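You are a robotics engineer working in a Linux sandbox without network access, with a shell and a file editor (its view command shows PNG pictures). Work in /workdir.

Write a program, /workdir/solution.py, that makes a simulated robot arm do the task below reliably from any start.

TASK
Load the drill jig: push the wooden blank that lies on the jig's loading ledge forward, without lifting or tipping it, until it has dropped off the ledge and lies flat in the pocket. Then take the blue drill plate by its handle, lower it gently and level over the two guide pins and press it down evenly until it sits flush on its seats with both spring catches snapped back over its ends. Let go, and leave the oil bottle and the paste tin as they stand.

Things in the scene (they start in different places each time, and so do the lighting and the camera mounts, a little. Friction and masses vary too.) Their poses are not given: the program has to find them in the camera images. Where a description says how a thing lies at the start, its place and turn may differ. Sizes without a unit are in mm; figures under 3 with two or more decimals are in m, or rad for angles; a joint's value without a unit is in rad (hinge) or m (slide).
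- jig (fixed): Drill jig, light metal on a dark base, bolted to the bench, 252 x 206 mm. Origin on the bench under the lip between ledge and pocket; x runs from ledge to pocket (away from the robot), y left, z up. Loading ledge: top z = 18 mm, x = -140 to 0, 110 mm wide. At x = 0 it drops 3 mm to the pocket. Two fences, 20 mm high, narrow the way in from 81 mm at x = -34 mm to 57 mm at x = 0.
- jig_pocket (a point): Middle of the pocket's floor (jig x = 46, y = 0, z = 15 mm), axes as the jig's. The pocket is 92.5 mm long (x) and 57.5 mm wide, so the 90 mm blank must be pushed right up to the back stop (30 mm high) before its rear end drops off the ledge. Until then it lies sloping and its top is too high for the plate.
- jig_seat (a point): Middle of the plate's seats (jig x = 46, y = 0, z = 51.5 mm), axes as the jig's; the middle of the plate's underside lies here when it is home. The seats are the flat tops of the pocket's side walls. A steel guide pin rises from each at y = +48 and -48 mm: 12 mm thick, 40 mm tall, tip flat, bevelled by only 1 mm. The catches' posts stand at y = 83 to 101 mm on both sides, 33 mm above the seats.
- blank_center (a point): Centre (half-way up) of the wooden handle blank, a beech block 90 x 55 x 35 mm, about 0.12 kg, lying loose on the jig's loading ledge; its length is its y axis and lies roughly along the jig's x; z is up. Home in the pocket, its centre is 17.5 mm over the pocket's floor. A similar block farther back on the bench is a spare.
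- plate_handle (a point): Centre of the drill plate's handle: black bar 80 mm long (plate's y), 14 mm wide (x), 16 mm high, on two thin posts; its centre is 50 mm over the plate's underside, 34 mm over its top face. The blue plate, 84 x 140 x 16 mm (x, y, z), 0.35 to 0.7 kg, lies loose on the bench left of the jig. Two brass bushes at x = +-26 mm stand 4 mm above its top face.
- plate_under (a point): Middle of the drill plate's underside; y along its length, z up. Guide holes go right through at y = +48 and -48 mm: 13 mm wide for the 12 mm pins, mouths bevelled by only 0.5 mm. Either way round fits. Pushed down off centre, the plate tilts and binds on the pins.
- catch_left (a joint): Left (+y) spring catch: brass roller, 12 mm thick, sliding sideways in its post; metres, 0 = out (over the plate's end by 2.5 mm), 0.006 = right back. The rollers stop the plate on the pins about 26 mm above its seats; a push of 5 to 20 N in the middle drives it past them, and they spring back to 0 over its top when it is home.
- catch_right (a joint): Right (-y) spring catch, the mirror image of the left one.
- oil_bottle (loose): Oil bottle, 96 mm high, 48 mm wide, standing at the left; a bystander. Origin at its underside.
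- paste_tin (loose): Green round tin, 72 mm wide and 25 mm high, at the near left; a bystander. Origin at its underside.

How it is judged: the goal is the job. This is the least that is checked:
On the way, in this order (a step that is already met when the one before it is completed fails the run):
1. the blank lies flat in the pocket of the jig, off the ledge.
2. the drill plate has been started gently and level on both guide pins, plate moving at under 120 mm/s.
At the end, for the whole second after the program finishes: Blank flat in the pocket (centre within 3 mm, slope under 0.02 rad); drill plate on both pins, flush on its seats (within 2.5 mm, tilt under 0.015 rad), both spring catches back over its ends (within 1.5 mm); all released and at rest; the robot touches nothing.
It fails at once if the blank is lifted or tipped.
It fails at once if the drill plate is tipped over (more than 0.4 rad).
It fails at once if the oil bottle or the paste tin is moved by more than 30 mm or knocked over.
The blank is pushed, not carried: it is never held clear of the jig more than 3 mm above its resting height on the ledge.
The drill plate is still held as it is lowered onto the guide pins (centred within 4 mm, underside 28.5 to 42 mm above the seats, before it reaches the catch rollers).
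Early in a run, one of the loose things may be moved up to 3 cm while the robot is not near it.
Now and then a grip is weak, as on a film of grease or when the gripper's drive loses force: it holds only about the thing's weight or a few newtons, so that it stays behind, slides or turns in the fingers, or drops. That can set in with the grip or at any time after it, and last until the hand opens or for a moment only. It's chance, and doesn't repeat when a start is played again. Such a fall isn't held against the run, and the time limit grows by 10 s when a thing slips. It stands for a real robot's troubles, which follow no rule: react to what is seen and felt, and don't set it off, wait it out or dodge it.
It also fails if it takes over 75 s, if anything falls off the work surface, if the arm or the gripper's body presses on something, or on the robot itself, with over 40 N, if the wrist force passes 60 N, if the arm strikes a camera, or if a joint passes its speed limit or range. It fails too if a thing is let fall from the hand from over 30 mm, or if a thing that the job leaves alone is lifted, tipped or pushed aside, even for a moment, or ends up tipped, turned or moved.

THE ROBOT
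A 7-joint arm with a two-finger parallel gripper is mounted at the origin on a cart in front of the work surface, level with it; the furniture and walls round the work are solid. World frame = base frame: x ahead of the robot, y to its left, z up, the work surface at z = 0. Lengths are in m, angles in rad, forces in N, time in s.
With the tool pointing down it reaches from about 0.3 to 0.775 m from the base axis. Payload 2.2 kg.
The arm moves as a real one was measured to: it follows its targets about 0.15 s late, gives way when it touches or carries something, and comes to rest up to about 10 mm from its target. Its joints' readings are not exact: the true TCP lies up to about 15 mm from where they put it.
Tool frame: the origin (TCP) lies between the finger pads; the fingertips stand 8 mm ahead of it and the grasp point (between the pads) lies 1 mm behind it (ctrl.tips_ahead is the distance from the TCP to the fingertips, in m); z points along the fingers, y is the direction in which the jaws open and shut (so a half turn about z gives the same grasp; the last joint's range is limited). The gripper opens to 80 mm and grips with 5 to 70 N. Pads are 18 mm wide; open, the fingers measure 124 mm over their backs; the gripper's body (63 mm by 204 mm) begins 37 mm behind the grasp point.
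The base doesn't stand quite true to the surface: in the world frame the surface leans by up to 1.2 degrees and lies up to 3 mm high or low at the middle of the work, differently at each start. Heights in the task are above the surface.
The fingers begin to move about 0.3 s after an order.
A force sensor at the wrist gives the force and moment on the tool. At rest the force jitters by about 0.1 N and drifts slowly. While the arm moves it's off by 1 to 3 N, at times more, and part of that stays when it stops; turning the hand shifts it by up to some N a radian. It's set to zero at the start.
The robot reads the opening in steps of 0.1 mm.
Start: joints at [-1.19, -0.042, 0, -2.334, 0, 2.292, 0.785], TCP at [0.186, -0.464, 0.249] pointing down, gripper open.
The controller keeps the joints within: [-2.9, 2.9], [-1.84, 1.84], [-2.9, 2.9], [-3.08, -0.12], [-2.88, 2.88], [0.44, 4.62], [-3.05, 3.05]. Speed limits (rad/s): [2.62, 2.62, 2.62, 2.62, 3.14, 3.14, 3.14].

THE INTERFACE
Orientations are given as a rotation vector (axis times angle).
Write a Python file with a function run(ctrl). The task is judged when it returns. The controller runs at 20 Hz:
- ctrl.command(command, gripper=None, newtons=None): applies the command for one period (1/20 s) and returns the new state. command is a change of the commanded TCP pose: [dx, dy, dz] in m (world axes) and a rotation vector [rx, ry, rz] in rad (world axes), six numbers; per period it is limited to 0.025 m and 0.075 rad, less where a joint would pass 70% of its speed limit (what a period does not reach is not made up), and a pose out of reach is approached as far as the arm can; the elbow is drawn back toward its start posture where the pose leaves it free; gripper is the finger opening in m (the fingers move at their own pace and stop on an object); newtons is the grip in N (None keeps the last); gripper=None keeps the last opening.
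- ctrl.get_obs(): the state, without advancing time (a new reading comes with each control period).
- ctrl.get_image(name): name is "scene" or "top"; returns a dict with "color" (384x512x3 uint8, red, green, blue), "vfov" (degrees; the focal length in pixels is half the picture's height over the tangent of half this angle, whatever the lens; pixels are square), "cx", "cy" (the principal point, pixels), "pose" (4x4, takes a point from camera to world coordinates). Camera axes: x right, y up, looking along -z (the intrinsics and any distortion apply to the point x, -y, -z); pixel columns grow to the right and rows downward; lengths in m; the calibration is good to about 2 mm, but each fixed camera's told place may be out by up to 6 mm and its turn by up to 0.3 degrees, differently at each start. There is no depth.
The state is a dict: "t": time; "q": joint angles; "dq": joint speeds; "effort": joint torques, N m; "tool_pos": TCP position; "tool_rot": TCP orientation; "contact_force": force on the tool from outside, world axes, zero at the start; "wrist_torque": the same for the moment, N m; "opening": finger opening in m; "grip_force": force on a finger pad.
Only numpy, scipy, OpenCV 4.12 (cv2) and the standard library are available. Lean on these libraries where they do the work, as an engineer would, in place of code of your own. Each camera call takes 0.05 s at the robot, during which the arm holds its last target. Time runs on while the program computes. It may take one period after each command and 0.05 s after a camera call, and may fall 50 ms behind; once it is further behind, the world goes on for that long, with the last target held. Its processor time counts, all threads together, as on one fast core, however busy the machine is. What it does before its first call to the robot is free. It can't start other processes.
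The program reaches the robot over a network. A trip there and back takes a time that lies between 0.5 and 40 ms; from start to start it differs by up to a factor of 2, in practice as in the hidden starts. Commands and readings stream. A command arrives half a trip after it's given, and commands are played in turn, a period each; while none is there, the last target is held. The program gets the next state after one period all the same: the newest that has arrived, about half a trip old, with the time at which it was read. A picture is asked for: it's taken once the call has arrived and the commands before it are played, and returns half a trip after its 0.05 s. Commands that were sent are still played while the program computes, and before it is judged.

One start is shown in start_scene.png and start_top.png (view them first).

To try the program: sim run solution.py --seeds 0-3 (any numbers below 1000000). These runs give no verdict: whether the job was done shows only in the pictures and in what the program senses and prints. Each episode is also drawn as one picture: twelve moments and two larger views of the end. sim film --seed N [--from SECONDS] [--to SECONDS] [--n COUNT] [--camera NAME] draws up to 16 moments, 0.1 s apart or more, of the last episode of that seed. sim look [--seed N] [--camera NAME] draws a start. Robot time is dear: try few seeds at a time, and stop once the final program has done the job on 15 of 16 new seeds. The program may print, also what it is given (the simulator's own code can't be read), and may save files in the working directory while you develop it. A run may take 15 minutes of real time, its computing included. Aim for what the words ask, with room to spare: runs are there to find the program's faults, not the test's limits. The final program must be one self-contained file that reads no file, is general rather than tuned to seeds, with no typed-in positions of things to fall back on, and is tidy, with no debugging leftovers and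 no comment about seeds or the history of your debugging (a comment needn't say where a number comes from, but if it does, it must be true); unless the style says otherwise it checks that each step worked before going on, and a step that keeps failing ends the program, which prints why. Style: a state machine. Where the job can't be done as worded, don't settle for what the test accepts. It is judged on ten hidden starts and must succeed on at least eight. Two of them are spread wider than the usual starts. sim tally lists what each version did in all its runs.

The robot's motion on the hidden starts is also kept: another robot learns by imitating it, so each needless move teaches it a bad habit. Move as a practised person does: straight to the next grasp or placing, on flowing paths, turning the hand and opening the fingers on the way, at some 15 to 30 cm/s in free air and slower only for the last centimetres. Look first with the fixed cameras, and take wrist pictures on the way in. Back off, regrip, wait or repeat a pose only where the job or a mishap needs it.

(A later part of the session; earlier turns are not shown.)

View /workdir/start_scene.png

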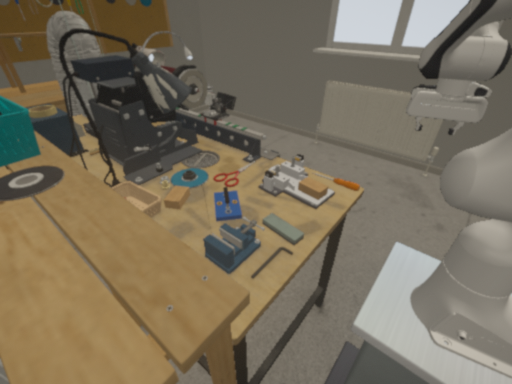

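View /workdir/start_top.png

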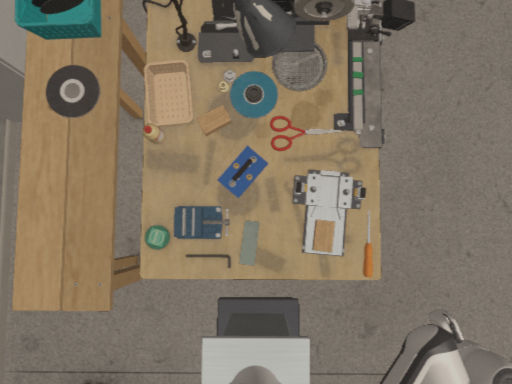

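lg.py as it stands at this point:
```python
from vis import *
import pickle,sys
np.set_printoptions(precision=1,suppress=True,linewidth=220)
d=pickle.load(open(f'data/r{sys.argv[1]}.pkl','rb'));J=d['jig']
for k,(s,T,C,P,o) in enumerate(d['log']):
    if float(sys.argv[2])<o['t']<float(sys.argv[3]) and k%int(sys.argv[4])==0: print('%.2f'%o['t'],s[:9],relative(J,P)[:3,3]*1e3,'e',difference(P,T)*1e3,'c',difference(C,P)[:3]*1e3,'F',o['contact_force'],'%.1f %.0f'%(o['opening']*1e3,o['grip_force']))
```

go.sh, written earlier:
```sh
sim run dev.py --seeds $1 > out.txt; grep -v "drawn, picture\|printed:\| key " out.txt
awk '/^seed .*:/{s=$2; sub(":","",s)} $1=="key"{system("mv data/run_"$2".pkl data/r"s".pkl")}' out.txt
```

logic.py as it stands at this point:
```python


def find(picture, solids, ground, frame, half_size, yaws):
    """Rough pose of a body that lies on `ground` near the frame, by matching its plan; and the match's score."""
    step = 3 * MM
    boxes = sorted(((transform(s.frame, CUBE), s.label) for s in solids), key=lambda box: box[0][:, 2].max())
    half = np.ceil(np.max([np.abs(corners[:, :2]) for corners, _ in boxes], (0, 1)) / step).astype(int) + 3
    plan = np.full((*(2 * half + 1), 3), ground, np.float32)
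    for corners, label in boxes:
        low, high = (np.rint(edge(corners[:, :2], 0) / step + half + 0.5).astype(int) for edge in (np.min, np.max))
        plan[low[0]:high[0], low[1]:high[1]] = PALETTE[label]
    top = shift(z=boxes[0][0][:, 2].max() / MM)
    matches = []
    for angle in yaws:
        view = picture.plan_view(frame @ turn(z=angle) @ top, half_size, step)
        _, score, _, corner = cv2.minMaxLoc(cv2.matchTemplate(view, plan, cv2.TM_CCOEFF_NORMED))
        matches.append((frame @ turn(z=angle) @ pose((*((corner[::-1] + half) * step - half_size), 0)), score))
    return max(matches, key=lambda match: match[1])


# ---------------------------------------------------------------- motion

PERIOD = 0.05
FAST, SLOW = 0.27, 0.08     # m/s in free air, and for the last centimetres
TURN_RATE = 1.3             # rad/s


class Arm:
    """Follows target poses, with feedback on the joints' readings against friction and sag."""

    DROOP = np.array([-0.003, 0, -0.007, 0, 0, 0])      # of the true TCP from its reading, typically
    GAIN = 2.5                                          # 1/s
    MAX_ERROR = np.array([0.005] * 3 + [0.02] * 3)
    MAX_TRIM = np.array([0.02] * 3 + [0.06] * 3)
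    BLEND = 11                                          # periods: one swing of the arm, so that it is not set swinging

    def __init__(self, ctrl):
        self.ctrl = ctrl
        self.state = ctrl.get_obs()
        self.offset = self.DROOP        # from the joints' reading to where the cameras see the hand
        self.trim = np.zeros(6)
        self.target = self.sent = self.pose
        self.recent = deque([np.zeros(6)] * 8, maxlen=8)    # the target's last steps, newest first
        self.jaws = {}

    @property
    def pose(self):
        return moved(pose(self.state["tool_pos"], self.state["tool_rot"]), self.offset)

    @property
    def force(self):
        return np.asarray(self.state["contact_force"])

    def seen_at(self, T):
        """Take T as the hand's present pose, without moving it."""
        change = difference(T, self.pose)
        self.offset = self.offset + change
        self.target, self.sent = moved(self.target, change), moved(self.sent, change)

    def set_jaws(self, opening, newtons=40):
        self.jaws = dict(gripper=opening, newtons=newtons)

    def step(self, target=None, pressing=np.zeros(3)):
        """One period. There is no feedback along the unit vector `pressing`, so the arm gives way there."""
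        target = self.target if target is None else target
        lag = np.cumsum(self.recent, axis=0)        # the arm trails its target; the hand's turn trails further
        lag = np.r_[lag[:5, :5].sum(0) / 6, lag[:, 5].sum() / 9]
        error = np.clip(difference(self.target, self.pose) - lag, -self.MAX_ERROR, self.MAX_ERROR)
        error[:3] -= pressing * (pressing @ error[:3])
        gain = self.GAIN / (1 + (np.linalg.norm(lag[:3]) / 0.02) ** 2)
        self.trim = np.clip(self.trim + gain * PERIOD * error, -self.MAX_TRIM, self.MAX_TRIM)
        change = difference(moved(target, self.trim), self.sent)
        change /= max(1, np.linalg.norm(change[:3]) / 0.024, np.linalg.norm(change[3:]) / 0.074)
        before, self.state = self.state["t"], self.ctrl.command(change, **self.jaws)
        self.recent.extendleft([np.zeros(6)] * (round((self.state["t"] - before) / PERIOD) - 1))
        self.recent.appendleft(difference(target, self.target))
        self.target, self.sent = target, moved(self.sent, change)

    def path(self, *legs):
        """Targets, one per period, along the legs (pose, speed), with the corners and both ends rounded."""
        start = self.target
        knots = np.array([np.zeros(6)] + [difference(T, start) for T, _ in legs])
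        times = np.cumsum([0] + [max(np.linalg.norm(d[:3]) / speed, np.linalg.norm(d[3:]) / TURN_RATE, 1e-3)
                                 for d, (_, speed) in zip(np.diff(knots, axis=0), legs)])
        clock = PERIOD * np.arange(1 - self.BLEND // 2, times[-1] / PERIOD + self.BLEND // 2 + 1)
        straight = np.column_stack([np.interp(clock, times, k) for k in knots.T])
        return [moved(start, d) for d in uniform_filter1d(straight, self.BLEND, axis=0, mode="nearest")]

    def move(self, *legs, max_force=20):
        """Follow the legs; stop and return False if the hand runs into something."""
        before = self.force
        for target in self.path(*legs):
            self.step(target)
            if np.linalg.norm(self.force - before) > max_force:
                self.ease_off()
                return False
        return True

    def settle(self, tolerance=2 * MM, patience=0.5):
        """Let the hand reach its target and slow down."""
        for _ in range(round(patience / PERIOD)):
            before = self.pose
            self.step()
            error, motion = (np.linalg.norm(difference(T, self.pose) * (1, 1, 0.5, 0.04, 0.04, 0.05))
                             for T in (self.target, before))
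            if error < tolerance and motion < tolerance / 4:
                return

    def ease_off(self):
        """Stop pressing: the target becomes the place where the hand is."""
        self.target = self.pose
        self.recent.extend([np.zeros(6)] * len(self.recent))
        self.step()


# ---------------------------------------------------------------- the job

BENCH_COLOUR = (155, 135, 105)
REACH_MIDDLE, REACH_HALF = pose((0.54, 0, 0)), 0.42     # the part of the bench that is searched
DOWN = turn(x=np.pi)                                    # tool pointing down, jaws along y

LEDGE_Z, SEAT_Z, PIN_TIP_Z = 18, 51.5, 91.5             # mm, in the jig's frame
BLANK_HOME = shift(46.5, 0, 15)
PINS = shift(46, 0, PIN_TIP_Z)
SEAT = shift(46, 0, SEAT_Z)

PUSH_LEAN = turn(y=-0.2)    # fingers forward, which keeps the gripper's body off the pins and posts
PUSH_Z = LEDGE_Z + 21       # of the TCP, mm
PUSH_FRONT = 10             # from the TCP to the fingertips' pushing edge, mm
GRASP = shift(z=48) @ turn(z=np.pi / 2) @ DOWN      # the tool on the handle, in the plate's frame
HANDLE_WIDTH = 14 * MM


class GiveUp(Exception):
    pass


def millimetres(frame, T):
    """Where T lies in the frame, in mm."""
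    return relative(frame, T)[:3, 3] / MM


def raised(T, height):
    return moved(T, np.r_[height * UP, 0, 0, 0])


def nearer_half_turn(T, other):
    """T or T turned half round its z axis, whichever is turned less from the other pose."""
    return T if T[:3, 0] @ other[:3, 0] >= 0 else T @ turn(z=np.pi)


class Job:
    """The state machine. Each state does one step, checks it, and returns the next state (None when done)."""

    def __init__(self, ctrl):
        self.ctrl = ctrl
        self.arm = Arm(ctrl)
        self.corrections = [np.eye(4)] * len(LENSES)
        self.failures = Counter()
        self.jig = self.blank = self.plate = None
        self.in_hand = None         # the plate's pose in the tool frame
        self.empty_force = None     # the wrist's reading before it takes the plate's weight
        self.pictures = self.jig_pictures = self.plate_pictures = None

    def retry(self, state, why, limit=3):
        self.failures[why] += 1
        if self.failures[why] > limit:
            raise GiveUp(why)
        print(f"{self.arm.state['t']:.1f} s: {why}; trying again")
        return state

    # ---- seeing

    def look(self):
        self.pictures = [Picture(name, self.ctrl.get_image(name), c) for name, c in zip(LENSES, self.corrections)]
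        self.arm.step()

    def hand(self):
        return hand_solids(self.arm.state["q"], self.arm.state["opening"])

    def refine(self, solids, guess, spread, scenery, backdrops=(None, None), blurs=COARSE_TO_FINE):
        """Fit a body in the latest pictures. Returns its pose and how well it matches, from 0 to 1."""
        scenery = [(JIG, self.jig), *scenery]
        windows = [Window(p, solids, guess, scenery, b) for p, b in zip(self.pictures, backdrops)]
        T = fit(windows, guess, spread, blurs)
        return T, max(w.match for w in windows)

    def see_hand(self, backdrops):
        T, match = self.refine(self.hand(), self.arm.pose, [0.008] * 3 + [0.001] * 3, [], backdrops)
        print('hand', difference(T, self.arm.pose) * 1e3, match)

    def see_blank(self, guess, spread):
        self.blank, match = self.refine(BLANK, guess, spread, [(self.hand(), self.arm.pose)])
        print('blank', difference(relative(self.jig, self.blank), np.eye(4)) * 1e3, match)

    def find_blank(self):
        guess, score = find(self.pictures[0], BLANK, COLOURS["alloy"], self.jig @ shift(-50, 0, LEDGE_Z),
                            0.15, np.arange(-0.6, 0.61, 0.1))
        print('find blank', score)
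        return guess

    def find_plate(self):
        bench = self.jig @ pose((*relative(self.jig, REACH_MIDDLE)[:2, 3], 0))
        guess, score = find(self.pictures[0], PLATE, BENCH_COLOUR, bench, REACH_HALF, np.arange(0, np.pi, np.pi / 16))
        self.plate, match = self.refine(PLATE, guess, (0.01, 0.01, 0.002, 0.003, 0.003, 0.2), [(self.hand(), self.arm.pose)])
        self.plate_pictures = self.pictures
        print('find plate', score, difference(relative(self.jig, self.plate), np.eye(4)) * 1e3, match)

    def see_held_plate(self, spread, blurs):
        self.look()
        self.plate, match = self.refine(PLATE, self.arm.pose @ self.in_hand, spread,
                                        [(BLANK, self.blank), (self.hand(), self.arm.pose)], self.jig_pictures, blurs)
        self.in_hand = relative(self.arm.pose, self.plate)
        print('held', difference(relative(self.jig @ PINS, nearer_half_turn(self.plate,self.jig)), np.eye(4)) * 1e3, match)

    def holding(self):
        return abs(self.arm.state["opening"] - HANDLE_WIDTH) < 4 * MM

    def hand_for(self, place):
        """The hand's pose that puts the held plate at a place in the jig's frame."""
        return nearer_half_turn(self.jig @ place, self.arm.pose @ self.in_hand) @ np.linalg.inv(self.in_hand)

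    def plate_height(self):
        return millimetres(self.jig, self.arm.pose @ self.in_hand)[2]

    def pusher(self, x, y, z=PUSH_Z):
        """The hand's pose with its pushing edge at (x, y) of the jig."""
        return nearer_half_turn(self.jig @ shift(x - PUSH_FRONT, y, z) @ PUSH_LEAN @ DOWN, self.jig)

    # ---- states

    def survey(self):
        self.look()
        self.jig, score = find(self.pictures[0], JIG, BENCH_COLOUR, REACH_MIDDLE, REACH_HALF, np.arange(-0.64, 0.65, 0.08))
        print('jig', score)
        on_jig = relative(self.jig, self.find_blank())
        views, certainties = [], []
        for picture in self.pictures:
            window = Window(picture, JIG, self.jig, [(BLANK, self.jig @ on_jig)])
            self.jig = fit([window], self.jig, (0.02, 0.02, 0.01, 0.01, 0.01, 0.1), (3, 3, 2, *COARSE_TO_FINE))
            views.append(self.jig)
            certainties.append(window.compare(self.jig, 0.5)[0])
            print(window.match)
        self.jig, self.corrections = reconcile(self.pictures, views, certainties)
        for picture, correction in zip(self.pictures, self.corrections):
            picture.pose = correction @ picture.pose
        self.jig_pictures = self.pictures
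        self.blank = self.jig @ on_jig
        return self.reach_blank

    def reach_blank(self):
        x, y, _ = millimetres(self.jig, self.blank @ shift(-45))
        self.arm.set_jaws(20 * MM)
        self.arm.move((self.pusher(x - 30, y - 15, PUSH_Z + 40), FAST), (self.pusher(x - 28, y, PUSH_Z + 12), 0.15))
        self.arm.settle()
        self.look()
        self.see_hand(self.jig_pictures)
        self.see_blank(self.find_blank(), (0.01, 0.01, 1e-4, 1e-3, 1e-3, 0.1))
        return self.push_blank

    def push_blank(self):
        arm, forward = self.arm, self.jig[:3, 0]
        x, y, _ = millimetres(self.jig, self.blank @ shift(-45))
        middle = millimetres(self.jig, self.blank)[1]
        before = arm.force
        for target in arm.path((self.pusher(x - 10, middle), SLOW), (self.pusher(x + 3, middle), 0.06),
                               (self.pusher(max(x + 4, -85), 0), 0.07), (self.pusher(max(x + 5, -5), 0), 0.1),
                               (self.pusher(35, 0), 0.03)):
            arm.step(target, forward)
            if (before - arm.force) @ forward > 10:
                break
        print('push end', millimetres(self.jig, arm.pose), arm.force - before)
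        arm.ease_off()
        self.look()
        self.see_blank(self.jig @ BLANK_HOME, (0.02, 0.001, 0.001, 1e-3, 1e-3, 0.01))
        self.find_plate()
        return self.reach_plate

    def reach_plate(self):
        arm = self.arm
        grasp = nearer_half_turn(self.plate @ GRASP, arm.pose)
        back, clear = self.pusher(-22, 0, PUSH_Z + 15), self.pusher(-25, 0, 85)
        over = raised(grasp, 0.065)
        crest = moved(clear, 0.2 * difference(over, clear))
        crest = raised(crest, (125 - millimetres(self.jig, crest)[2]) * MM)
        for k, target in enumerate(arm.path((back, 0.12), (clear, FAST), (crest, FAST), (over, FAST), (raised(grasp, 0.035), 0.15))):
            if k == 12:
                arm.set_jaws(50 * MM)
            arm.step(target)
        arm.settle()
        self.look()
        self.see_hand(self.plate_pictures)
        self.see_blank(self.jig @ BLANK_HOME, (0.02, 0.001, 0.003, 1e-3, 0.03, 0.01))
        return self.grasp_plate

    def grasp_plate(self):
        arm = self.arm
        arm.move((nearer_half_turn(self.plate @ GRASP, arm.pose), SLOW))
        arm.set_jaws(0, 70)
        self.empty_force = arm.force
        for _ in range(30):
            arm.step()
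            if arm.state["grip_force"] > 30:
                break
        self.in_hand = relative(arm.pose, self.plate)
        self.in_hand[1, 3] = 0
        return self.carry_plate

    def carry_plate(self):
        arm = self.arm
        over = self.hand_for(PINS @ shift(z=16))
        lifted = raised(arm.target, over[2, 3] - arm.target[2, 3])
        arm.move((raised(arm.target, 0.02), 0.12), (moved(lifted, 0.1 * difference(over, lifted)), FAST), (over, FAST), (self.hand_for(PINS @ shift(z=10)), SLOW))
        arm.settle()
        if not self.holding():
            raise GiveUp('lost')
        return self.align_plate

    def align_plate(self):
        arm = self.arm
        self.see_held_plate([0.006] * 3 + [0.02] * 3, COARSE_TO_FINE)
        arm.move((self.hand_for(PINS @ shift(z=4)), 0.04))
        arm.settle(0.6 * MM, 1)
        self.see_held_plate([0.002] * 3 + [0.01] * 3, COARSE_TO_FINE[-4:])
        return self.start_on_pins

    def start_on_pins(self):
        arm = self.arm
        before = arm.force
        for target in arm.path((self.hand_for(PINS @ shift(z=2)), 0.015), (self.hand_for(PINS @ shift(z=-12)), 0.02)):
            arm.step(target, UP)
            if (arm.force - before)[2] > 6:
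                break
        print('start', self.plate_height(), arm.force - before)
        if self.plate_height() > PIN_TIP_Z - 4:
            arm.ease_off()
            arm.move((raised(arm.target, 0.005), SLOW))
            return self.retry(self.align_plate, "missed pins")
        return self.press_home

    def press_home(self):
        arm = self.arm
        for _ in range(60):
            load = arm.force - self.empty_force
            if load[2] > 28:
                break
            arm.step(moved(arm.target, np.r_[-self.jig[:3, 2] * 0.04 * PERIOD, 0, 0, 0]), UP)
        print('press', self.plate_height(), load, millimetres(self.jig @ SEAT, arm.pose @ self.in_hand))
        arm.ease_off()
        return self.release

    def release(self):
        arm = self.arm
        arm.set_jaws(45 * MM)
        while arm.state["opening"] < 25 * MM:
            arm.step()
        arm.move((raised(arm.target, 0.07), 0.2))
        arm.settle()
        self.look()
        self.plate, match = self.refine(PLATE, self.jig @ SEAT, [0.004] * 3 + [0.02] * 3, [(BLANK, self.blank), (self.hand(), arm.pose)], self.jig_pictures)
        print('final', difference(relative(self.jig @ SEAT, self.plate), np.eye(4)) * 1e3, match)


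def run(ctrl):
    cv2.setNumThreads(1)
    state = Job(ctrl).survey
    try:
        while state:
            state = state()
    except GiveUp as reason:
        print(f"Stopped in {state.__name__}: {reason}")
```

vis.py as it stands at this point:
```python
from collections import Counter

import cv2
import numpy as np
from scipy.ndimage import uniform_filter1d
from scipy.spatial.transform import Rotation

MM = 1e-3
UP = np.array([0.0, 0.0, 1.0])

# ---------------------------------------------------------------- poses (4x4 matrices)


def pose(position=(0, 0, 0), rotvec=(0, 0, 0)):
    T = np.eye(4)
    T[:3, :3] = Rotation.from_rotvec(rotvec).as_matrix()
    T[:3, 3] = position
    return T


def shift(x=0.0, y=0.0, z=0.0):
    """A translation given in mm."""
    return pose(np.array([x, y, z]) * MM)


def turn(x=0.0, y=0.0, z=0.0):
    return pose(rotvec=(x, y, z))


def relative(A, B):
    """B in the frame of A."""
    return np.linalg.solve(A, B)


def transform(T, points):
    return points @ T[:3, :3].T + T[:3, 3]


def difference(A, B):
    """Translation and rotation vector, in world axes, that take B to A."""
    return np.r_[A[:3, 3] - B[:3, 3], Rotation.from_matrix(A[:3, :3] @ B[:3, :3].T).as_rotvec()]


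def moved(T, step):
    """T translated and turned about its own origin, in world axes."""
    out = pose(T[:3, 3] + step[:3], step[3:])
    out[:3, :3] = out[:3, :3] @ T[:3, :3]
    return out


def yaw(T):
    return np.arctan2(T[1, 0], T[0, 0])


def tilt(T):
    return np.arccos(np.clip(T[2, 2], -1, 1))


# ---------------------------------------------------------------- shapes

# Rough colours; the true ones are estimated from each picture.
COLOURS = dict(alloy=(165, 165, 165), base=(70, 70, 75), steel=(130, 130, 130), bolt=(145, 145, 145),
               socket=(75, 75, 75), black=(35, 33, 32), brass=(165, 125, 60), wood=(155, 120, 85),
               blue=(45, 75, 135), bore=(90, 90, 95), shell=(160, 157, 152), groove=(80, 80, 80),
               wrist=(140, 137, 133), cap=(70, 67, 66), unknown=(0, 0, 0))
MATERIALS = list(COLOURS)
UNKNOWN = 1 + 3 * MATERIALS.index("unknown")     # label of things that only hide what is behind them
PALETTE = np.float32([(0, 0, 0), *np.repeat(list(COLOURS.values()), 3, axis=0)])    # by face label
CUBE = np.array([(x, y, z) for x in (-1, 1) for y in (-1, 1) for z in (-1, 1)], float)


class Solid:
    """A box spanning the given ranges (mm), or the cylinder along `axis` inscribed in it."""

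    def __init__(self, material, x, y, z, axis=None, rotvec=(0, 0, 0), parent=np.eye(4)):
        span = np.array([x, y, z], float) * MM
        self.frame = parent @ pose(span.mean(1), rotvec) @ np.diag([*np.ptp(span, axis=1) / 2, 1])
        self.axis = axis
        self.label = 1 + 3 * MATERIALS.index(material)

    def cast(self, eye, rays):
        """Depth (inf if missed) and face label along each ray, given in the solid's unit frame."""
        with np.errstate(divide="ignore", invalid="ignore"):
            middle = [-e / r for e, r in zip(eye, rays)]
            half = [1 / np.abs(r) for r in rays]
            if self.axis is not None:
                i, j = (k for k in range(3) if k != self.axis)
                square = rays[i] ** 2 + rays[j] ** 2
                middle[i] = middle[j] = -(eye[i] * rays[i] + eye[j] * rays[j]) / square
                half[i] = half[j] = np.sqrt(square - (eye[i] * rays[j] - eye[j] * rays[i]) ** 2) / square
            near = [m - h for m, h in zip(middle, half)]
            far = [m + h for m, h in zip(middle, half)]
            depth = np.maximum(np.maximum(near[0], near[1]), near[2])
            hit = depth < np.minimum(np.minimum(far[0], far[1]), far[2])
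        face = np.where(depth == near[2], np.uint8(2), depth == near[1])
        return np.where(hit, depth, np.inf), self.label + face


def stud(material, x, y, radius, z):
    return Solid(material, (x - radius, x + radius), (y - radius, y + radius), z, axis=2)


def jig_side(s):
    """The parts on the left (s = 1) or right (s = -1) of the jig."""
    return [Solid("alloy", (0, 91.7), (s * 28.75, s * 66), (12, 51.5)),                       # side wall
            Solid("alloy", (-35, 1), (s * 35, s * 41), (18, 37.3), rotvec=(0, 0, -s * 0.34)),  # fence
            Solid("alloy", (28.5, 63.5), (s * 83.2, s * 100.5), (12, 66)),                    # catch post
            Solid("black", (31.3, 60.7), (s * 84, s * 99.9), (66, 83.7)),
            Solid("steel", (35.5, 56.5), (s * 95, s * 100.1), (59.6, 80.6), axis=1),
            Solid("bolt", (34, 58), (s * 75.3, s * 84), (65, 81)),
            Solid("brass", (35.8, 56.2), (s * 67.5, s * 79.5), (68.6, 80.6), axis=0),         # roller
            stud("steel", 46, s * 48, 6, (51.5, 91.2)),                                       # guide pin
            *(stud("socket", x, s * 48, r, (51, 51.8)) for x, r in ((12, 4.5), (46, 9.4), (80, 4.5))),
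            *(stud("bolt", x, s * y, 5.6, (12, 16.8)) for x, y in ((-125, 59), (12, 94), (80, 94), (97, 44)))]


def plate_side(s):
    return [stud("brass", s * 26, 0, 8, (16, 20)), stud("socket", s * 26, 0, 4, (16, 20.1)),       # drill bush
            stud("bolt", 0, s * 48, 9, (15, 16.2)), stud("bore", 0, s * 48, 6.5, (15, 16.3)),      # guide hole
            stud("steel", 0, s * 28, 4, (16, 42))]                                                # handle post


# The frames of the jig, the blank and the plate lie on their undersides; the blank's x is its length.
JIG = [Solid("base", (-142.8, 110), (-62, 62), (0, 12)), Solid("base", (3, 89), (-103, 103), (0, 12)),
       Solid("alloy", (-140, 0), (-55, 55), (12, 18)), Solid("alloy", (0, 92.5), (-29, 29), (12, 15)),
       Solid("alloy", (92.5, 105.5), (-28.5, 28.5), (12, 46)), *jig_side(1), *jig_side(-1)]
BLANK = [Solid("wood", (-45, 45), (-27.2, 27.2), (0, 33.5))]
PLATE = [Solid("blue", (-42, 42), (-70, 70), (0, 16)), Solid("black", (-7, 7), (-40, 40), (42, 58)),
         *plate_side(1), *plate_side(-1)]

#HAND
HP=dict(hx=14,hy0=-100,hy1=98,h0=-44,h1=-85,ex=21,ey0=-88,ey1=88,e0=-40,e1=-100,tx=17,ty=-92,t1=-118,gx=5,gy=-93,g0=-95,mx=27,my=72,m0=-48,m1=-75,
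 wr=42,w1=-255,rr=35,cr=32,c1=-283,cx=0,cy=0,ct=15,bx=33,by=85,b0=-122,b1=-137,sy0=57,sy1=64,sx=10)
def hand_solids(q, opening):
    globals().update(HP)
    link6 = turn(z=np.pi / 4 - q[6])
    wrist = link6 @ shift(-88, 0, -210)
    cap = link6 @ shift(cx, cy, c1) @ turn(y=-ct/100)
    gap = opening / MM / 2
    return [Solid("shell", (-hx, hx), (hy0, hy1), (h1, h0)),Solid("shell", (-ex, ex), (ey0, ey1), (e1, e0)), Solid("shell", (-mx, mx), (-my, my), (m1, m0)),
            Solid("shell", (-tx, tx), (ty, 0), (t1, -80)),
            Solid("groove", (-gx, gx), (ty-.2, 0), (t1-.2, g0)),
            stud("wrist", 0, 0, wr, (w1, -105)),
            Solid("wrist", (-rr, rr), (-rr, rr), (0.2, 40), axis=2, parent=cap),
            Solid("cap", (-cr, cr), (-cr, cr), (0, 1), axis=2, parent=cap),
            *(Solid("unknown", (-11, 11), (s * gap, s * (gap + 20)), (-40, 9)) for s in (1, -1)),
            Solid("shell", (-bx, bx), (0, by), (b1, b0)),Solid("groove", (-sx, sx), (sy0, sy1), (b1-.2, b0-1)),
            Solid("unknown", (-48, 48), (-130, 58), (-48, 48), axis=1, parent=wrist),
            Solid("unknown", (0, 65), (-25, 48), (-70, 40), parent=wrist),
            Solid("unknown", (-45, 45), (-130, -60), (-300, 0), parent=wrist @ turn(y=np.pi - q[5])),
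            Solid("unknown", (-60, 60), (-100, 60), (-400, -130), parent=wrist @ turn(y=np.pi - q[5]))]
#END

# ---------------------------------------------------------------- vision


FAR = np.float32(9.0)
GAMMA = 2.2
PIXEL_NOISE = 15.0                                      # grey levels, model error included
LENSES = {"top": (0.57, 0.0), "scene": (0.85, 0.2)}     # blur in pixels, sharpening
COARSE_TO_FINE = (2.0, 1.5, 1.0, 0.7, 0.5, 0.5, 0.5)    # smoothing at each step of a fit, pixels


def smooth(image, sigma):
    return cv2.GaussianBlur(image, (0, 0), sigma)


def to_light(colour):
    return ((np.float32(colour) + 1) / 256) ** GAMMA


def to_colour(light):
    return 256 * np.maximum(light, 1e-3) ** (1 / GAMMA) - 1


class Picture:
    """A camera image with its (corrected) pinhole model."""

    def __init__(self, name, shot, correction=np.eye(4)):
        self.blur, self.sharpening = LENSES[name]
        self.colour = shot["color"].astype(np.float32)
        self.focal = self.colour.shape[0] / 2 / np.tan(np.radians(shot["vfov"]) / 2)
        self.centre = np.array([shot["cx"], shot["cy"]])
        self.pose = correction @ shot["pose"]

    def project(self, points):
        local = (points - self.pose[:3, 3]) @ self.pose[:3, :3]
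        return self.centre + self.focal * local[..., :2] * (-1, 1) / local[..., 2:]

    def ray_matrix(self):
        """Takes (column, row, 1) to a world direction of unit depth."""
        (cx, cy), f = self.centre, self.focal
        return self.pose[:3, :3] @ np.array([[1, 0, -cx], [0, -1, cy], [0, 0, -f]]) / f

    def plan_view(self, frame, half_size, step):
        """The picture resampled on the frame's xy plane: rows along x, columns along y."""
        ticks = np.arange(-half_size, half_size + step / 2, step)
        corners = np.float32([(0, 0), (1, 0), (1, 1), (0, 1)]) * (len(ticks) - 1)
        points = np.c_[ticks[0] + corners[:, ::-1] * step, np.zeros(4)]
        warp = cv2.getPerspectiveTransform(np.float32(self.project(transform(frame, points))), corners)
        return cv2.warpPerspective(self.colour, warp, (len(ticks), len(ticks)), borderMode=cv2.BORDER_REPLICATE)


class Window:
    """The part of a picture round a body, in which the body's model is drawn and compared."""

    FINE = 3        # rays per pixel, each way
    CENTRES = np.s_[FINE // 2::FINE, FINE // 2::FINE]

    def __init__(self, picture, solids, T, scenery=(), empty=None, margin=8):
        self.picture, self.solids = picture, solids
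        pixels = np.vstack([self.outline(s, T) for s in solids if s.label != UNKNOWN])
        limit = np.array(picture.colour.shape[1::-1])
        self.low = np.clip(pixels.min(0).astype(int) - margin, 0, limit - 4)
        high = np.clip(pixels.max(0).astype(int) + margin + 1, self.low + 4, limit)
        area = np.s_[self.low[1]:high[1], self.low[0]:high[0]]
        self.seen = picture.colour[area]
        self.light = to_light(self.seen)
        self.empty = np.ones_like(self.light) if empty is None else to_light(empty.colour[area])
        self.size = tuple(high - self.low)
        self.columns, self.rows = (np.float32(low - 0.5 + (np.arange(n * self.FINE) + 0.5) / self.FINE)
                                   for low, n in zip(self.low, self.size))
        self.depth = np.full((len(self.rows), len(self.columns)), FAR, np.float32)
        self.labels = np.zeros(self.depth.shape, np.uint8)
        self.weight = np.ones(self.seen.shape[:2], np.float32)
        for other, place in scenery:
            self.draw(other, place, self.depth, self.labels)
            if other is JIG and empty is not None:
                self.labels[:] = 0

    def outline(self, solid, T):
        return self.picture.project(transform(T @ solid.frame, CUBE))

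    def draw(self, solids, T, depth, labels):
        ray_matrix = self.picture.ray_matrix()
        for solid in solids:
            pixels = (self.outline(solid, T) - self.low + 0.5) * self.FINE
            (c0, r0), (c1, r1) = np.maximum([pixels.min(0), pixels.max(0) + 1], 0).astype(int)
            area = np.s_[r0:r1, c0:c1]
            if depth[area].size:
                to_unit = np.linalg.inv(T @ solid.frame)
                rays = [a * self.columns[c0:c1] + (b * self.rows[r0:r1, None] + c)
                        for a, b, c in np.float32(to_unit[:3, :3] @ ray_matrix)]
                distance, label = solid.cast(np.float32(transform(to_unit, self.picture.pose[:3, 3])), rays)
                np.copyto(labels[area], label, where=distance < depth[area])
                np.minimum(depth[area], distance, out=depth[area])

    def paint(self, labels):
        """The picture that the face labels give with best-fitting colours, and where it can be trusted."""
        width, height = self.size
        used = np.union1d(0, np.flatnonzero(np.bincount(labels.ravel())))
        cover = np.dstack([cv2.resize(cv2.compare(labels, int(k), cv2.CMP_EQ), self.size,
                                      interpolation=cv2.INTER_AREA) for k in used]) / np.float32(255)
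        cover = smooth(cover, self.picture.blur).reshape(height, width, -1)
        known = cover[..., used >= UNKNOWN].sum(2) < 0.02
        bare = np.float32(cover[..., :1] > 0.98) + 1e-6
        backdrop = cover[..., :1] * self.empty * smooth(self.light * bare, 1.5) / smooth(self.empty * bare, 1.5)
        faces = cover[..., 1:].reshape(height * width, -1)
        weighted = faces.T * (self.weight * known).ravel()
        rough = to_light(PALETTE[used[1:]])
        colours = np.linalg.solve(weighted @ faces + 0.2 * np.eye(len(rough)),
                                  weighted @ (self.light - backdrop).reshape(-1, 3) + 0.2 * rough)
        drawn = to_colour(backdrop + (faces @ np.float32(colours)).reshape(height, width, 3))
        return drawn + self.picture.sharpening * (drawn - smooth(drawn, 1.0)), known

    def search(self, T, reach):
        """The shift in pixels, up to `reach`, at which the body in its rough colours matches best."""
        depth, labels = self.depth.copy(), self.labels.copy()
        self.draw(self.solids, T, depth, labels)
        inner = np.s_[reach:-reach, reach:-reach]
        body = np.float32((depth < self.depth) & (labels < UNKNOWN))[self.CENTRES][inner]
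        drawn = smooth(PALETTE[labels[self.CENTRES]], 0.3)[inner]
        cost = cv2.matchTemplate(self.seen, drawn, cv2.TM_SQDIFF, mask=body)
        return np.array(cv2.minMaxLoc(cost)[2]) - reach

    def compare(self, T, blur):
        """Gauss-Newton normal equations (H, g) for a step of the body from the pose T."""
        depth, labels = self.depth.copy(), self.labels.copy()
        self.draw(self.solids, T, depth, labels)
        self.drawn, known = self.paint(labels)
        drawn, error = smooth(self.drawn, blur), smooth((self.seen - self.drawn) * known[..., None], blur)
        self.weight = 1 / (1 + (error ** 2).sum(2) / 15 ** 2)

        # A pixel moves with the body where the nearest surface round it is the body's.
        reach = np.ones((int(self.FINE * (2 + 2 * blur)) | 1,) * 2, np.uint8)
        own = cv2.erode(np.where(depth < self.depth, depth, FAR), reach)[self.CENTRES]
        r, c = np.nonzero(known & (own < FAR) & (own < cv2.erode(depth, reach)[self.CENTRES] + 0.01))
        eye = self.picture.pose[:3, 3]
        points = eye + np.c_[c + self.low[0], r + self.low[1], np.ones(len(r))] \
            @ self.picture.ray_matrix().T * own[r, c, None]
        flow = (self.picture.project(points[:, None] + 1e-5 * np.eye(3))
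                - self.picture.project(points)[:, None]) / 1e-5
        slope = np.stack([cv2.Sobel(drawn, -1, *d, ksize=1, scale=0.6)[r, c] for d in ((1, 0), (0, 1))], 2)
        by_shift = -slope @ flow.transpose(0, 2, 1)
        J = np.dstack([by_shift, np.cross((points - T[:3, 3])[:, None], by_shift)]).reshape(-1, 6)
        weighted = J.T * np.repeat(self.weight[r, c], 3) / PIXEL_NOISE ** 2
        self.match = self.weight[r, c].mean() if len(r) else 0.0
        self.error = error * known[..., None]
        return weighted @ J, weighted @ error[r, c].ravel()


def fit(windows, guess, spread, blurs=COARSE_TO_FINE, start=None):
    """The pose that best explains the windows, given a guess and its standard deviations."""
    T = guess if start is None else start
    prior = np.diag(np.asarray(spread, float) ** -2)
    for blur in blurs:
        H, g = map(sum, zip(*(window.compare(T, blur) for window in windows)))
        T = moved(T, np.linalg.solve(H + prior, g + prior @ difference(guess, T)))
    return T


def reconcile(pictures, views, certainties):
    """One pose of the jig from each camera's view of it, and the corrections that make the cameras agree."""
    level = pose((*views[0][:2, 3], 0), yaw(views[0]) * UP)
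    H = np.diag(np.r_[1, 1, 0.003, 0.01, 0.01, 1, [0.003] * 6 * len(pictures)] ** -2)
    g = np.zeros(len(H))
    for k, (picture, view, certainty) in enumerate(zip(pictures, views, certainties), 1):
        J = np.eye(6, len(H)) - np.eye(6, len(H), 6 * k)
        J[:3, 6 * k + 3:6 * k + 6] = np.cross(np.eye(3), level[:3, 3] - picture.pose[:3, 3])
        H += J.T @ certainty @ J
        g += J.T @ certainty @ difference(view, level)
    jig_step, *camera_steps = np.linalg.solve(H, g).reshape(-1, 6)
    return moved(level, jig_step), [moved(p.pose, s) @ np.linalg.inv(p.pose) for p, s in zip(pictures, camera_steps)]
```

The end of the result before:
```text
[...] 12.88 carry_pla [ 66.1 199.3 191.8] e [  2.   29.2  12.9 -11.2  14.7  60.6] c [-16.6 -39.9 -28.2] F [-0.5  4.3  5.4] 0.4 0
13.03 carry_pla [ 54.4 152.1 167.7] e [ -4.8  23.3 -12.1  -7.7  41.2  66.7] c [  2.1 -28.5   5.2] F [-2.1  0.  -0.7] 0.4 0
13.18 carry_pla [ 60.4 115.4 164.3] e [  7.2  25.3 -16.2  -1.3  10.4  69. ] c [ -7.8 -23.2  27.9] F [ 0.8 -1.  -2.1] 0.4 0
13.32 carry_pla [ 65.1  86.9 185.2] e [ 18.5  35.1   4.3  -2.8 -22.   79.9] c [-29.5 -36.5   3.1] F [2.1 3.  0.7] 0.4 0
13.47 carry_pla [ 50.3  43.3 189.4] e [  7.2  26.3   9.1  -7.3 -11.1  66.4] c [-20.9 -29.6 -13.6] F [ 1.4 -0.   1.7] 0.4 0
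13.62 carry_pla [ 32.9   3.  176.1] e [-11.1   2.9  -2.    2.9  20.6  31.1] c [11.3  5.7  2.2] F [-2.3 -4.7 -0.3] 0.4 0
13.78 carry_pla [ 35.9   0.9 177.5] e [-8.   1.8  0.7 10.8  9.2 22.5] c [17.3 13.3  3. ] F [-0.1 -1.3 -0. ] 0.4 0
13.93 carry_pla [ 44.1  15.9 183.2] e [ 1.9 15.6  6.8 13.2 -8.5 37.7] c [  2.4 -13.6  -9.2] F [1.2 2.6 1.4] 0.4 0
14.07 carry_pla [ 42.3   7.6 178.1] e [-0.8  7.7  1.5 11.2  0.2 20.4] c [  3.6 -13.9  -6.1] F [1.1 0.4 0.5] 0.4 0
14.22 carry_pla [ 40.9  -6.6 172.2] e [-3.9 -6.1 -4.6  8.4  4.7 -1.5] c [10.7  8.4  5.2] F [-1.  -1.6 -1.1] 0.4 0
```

```bash
cd /workdir; sed -i 's/import Counter/import Counter, deque/' vis.py; python3 - <<'E'
s=open('logic.py').read()
a=s.index("        over = self.hand_for(PINS @ shift(z=16))");b=s.index("        arm.settle()\n        if not self.holding")
s=s[:a]+'''        over = self.hand_for(PINS @ shift(z=22))
        lifted = raised(arm.target, (PIN_TIP_Z + 32 - self.plate_height()) * MM)
        way = np.linalg.norm(difference(over, lifted)[:2])
        crest = moved(lifted, max(0, 0.7 * (way - 0.21) / way) * difference(over, lifted))
        arm.move((raised(arm.target, 0.03), 0.15), (crest, FAST), (over, FAST), (self.hand_for(PINS @ shift(z=10)), SLOW))
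'''+s[b:]
open('logic.py','w').write(s)
E
cat vis.py logic.py logwrap.py > dev.py; bash go.sh 2; grep -q Traceback out.txt || python3 lg.py 2 2.5 30 4
```

```text
seed 2: ran (15.33 s, 0.82 s of it while the program computed)
  peaks (forces smoothed over 0.04 s; joint_speed as a share of its limit): {'wrist_N': 13.88, 'joint_speed': 0.48}
    jig 0.6649894714355469
    find blank 0.8878215551376343
    0.85477537
    0.81519777
    hand [ 2.2 -1.8 -1.7  5.5  2.2  0.4] 0.5404502
    find blank 0.9022595286369324
    blank [ -85.8    2.5   18.1   -0.1   -0.2 -106.7] 0.8941026
    push end [-8.  -0.4 37.5] [-10.5   1.    6.8]
    blank [47.9  0.4 15.  -0.   0.   2.5] 0.82266545
    find plate 0.8038205504417419 [ 80.8 250.4  -1.9  -2.5  -8.6 408.6] 0.8553732
    hand [ 6.5 -2.  -4.5 -0.1  1.3  1.2] 0.58628166
    blank [47.8  1.  15.8 -0.4  1.6 -4.4] 0.8739945
    Stopped in carry_plate: lost
1 run
2.52 reach_bla [-187.4  -16.2   85.7] e [-14.1  -9.4  19.8   3.8   5.5 -65.4] c [ 17.5  12.2 -21. ] F [-0.3 -0.5  0.8] 20.0 0
2.73 reach_bla [-177.5    5.4   65.7] e [ -5.3   2.   11.8   2.5  -2.8 -24.5] c [ 10.1  -0.6 -14.5] F [ 1.   1.7 -1.1] 20.0 0
2.92 reach_bla [-173.3    8.2   51.9] e [-1.1  3.   0.9 -2.2 -2.6 -8.7] c [ 6.8 -3.9 -4.9] F [-0.3  1.  -0.6] 20.0 0
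3.12 reach_bla [-170.6    5.2   48.1] e [ 1.3 -0.3 -2.9 -6.2 -2.5 -0.3] c [ 4.5 -1.7 -0.1] F [ 0.1 -0.1 -0.3] 20.0 0
3.33 reach_bla [-169.4    5.    48.6] e [ 2.4 -0.7 -2.4 -8.5 -4.2  8. ] c [ 2.4 -0.9  0.8] F [ 0.1 -0.3  0.4] 20.0 0
3.77 push_blan [-168.7    6.5   48.7] e [ 2.4  1.  -1.7 -6.6 -5.2  6.4] c [ 1.8 -2.8  1.3] F [-0.1  0.   0.1] 20.0 0
3.97 push_blan [-168.1    6.    49. ] e [-2.6  1.8  1.7 -6.6 -6.3  4.3] c [ 6.7 -4.2 -1.3] F [-0.2  0.3  0. ] 20.0 0
4.17 push_blan [-162.2    3.6   50.9] e [ -7.3   0.9   7.9  -9.5 -15.2   0.9] c [11.4 -3.5 -8.3] F [-1.6  0.4  0.3] 20.0 0
4.37 push_blan [-152.     0.9   47.7] e [-10.4  -0.4   8.   -6.9 -19.   -1.6] c [ 14.6  -1.6 -10.5] F [-1.2  0.3  0.1] 20.0 0
4.57 push_blan [-138.6    0.4   41.3] e [-10.1  -0.3   2.2  -0.3 -12.8  -2. ] c [14.4 -0.8 -6.6] F [0.3 0.5 0. ] 20.0 0
4.77 push_blan [-124.5    1.3   38.7] e [-9.6  1.3 -0.3  2.9 -7.7 -1.1] c [14.  -1.9 -4.4] F [0.2 0.6 0.4] 20.0 0
4.97 push_blan [-110.7    1.3   39. ] e [-10.7   2.1  -0.1   3.5  -3.9  -0.5] c [15.  -2.7 -4.5] F [-1.3 -0.4 -0.3] 20.0 0
5.17 push_blan [-95.7   0.6  39.2] e [-12.9   2.1   0.1   3.3  -1.8  -0.4] c [17.2 -2.8 -4.8] F [-0.9 -0.5 -0.7] 20.0 0
5.37 push_blan [-78.3   0.3  39.4] e [-14.8   2.1   0.3   3.3  -1.4  -0.1] c [19.2 -2.9 -5.1] F [-0.7  0.6 -0.9] 20.0 0
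5.57 push_blan [-60.1  -1.5  39.6] e [-16.8   0.5   0.5   2.4  -0.1  -1.7] c [21.2 -1.2 -5.4] F [-1.7  0.3  0.3] 20.0 0
5.77 push_blan [-39.2   1.   39.8] e [-13.4   2.6   0.7   3.8  -2.1   0.8] c [17.8 -3.  -5.9] F [ 0.1 -0.8  0.9] 20.0 0
5.97 push_blan [-22.4   1.   38.6] e [-9.1  2.1 -0.5  3.6 -1.3  1. ] c [13.4 -3.  -4.9] F [-1.   0.5  0.3] 20.0 0
6.17 push_blan [-10.5   0.4  37.8] e [-4.9  1.  -1.2  3.   0.1  0.8] c [ 9.2 -2.2 -3.8] F [-0.1  0.1  0.4] 20.0 0
6.37 push_blan [-8.1 -0.3 37.5] e [-8.5  0.8 -1.6  4.  11.5  1.9] c [12.8 -2.  -2.7] F [-8.7  1.4  6.2] 20.0 4
6.92 reach_pla [-8.3 -0.4 37.3] e [ 0.2 -0.1 -0.5  0.9  6.7  0.7] c [ 4.1 -1.1 -3.6] F [-4.1  0.6  3.6] 20.0 2
7.12 reach_pla [-8.3 -0.4 37.3] e [ 6.4 -0.9 -4.9  2.1 10.5  1.2] c [-2.3 -0.3  1.1] F [-3.2  0.4  3.3] 20.0 2
7.32 reach_pla [-10.   -0.3  36.8] e [ 13.   -3.8 -23.    2.9  16.5  12.5] c [-10.6   2.9  20.8] F [-0.6 -0.3 -0.8] 20.0 0
7.52 reach_pla [-12.7   2.4  53.3] e [ 10.  -16.7 -34.9  -5.9  -5.2  65.6] c [-9.1 16.7 34.3] F [ 0.9 -0.3 -1.2] 20.0 0
7.72 reach_pla [-11.4  25.   87.8] e [ -3.  -25.6 -24.8 -17.6 -39.1 143.7] c [ 2.8 26.7 25.3] F [-1.  -1.3 -1.1] 20.0 0
7.92 reach_pla [ -5.3  68.1 115.4] e [-18.3 -26.8  -5.8 -18.3 -47.3 207. ] c [17.5 28.5  7. ] F [-1.3 -1.1  1.2] 30.1 0
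8.12 reach_pla [  8.  116.7 127.7] e [-27.5 -26.    8.6 -13.2 -46.3 227.7] c [27.2 27.5 -7.8] F [1.  0.1 3. ] 48.2 0
8.32 reach_pla [ 27.4 162.  125.7] e [-30.8 -28.9  10.1 -18.6 -42.4 231.6] c [31.2 30.1 -9.9] F [-0.3  0.6  0.3] 50.0 0
8.52 reach_pla [ 49.9 206.  118. ] e [-24.1 -21.9  12.6 -23.4 -31.8 183.7] c [ 25.3  23.4 -13.2] F [ 0.4 -0.8  1. ] 50.0 0
8.72 reach_pla [ 66.2 237.4 104.8] e [-14.6  -9.8  11.9 -16.7 -14.5 104.3] c [ 17.   11.3 -13.7] F [ 1.2  0.5 -1.3] 50.0 0
8.92 reach_pla [ 76.7 248.8  88.6] e [ -4.2  -1.9   5.9 -12.9   1.8  28.4] c [ 8.4  3.3 -8.7] F [-0.   0.5 -0.5] 50.0 0
9.12 reach_pla [ 81.  250.2  78.2] e [  0.4  -0.8  -2.9 -14.9   6.5   6.6] c [4.7 2.6 1. ] F [ 0.2 -0.2 -0.2] 50.0 0
9.32 reach_pla [ 83.6 250.4  79.2] e [  3.   -0.9  -1.9 -13.5   2.3   1. ] c [1.4 3.1 1.7] F [ 0.1 -0.4  0.1] 50.0 0
9.52 reach_pla [ 83.9 251.1  79.3] e [ 3.3 -0.3 -1.8 -6.5  2.7 -1.8] c [-0.6  2.9  2.4] F [-0.2 -0.4  0.1] 50.0 0
9.93 grasp_pla [ 83.4 252.   78.7] e [ 3.   0.6 -0.2  2.9  5.  -3.8] c [-1.8  1.9  1.8] F [-0.2 -0.4 -0. ] 50.0 0
10.12 grasp_pla [ 82.6 252.5  78. ] e [ 2.2  1.2  7.1  6.4  7.2 -4.1] c [-2.5  0.8 -5.2] F [ 0.4 -0.5  0.2] 50.0 0
10.32 grasp_pla [ 77.3 251.2  71.7] e [-3.2  0.7 13.2  8.5 21.3 -5.5] c [  2.7   0.9 -12.9] F [ 0.6 -0.9 -0.3] 50.0 0
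10.53 grasp_pla [ 74.3 250.1  58.4] e [-6.1  0.2  8.9  8.8 28.5 -6.5] c [  7.6   1.2 -10.7] F [ 0.1  0.3 -0.3] 50.0 0
10.72 grasp_pla [ 74.8 249.9  46.7] e [-5.5  0.1  0.5  7.3 19.4 -4.4] c [ 9.4  1.2 -2.9] F [ 0.1  0.5 -0.5] 50.0 0
10.93 grasp_pla [ 77.1 250.1  45.3] e [-3.2  0.1 -0.8  4.   8.  -0.7] c [ 9.4  1.1 -0.8] F [ 0.1 -0.4  0.4] 50.0 0
11.12 grasp_pla [ 79.4 250.4  47.1] e [-0.9  0.1  1.   1.3  1.4  0.7] c [ 8.2  1.  -2.6] F [ 0.  -0.1  0.3] 44.6 0
11.32 grasp_pla [ 79.9 250.3  47.2] e [-0.5 -0.1  1.1 -0.3 -0.1  0.9] c [ 8.1  1.2 -3.3] F [-0.2 -0.2  0.1] 25.1 0
11.53 carry_pla [ 80.1 250.3  46.8] e [-0.3 -0.1  0.  -0.7 -0.6  0.5] c [ 8.1  1.3 -2.6] F [-1.2 -0.4  1.5] 13.5 70
11.72 carry_pla [ 80.3 250.3  46.9] e [ 0.   0.3 -9.9 -0.7 -0.9  1.3] c [7.9 1.  7.4] F [-0.5 -0.4 -2.4] 13.7 37
11.93 carry_pla [ 84.5 250.8  51.4] e [  5.7   5.4 -32.6  -0.1 -11.1   7.9] c [ 2.  -4.4 31.9] F [-0.3  0.1 -4.1] 13.8 37
12.12 carry_pla [ 94.4 247.4  82.2] e [ 18.3  13.6 -42.7   3.8 -37.2  19.4] c [-11.8 -13.2  43.1] F [ 1.3 -0.1 -2.9] 3.0 0
12.32 carry_pla [ 96.3 231.4 133.5] e [ 25.7  26.4 -21.7   8.  -38.1  42.8] c [-20.  -26.8  23. ] F [1.  1.2 1.5] 0.4 0
12.53 carry_pla [ 89.1 193.5 161. ] e [ 25.2  32.1  -5.9   2.9 -27.4  62. ] c [-20.4 -33.4   7.4] F [ 0.8 -1.4  0. ] 0.4 0
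12.72 carry_pla [ 79.7 142.  165.4] e [ 23.3  33.9   0.1  -8.4 -12.2  75.7] c [-19.3 -35.8   1.3] F [ 2.2 -1.   1.9] 0.4 0
12.93 carry_pla [ 68.3  84.7 161.9] e [ 18.5  29.1  -1.2 -17.3  10.6  75.7] c [-15.2 -31.1   3. ] F [-1.3  0.4 -0.4] 0.4 0
13.12 carry_pla [ 58.1  34.5 160.4] e [ 11.6  15.6   2.4 -17.6  21.6  52.3] c [ -9.1 -16.9  -0.2] F [ 0.5 -0.4  1.4] 0.4 0
13.32 carry_pla [ 51.2   5.8 155.4] e [  5.6   4.    2.1 -11.   20.3  24. ] c [-4.2 -3.9  0.4] F [ 0.2  0.2 -0.5] 0.4 0
13.53 carry_pla [ 47.9  -3.3 150.7] e [ 1.5 -3.5  0.4 -7.6 14.9  4.6] c [-1.1  5.8  2.7] F [-0.  -0.6 -0.1] 0.4 0
13.72 carry_pla [ 47.5   0.9 148.3] e [ 1.7  0.8 -1.9 -4.7  6.6  7.9] c [-2.   2.7  5.8] F [-0.2 -0.2 -0.5] 0.4 0
13.93 carry_pla [ 46.9   1.5 149.8] e [ 1.1  1.4 -0.4 -1.5  0.3  7.2] c [-2.3  1.4  5.1] F [0.3 0.1 0.2] 0.4 0
```

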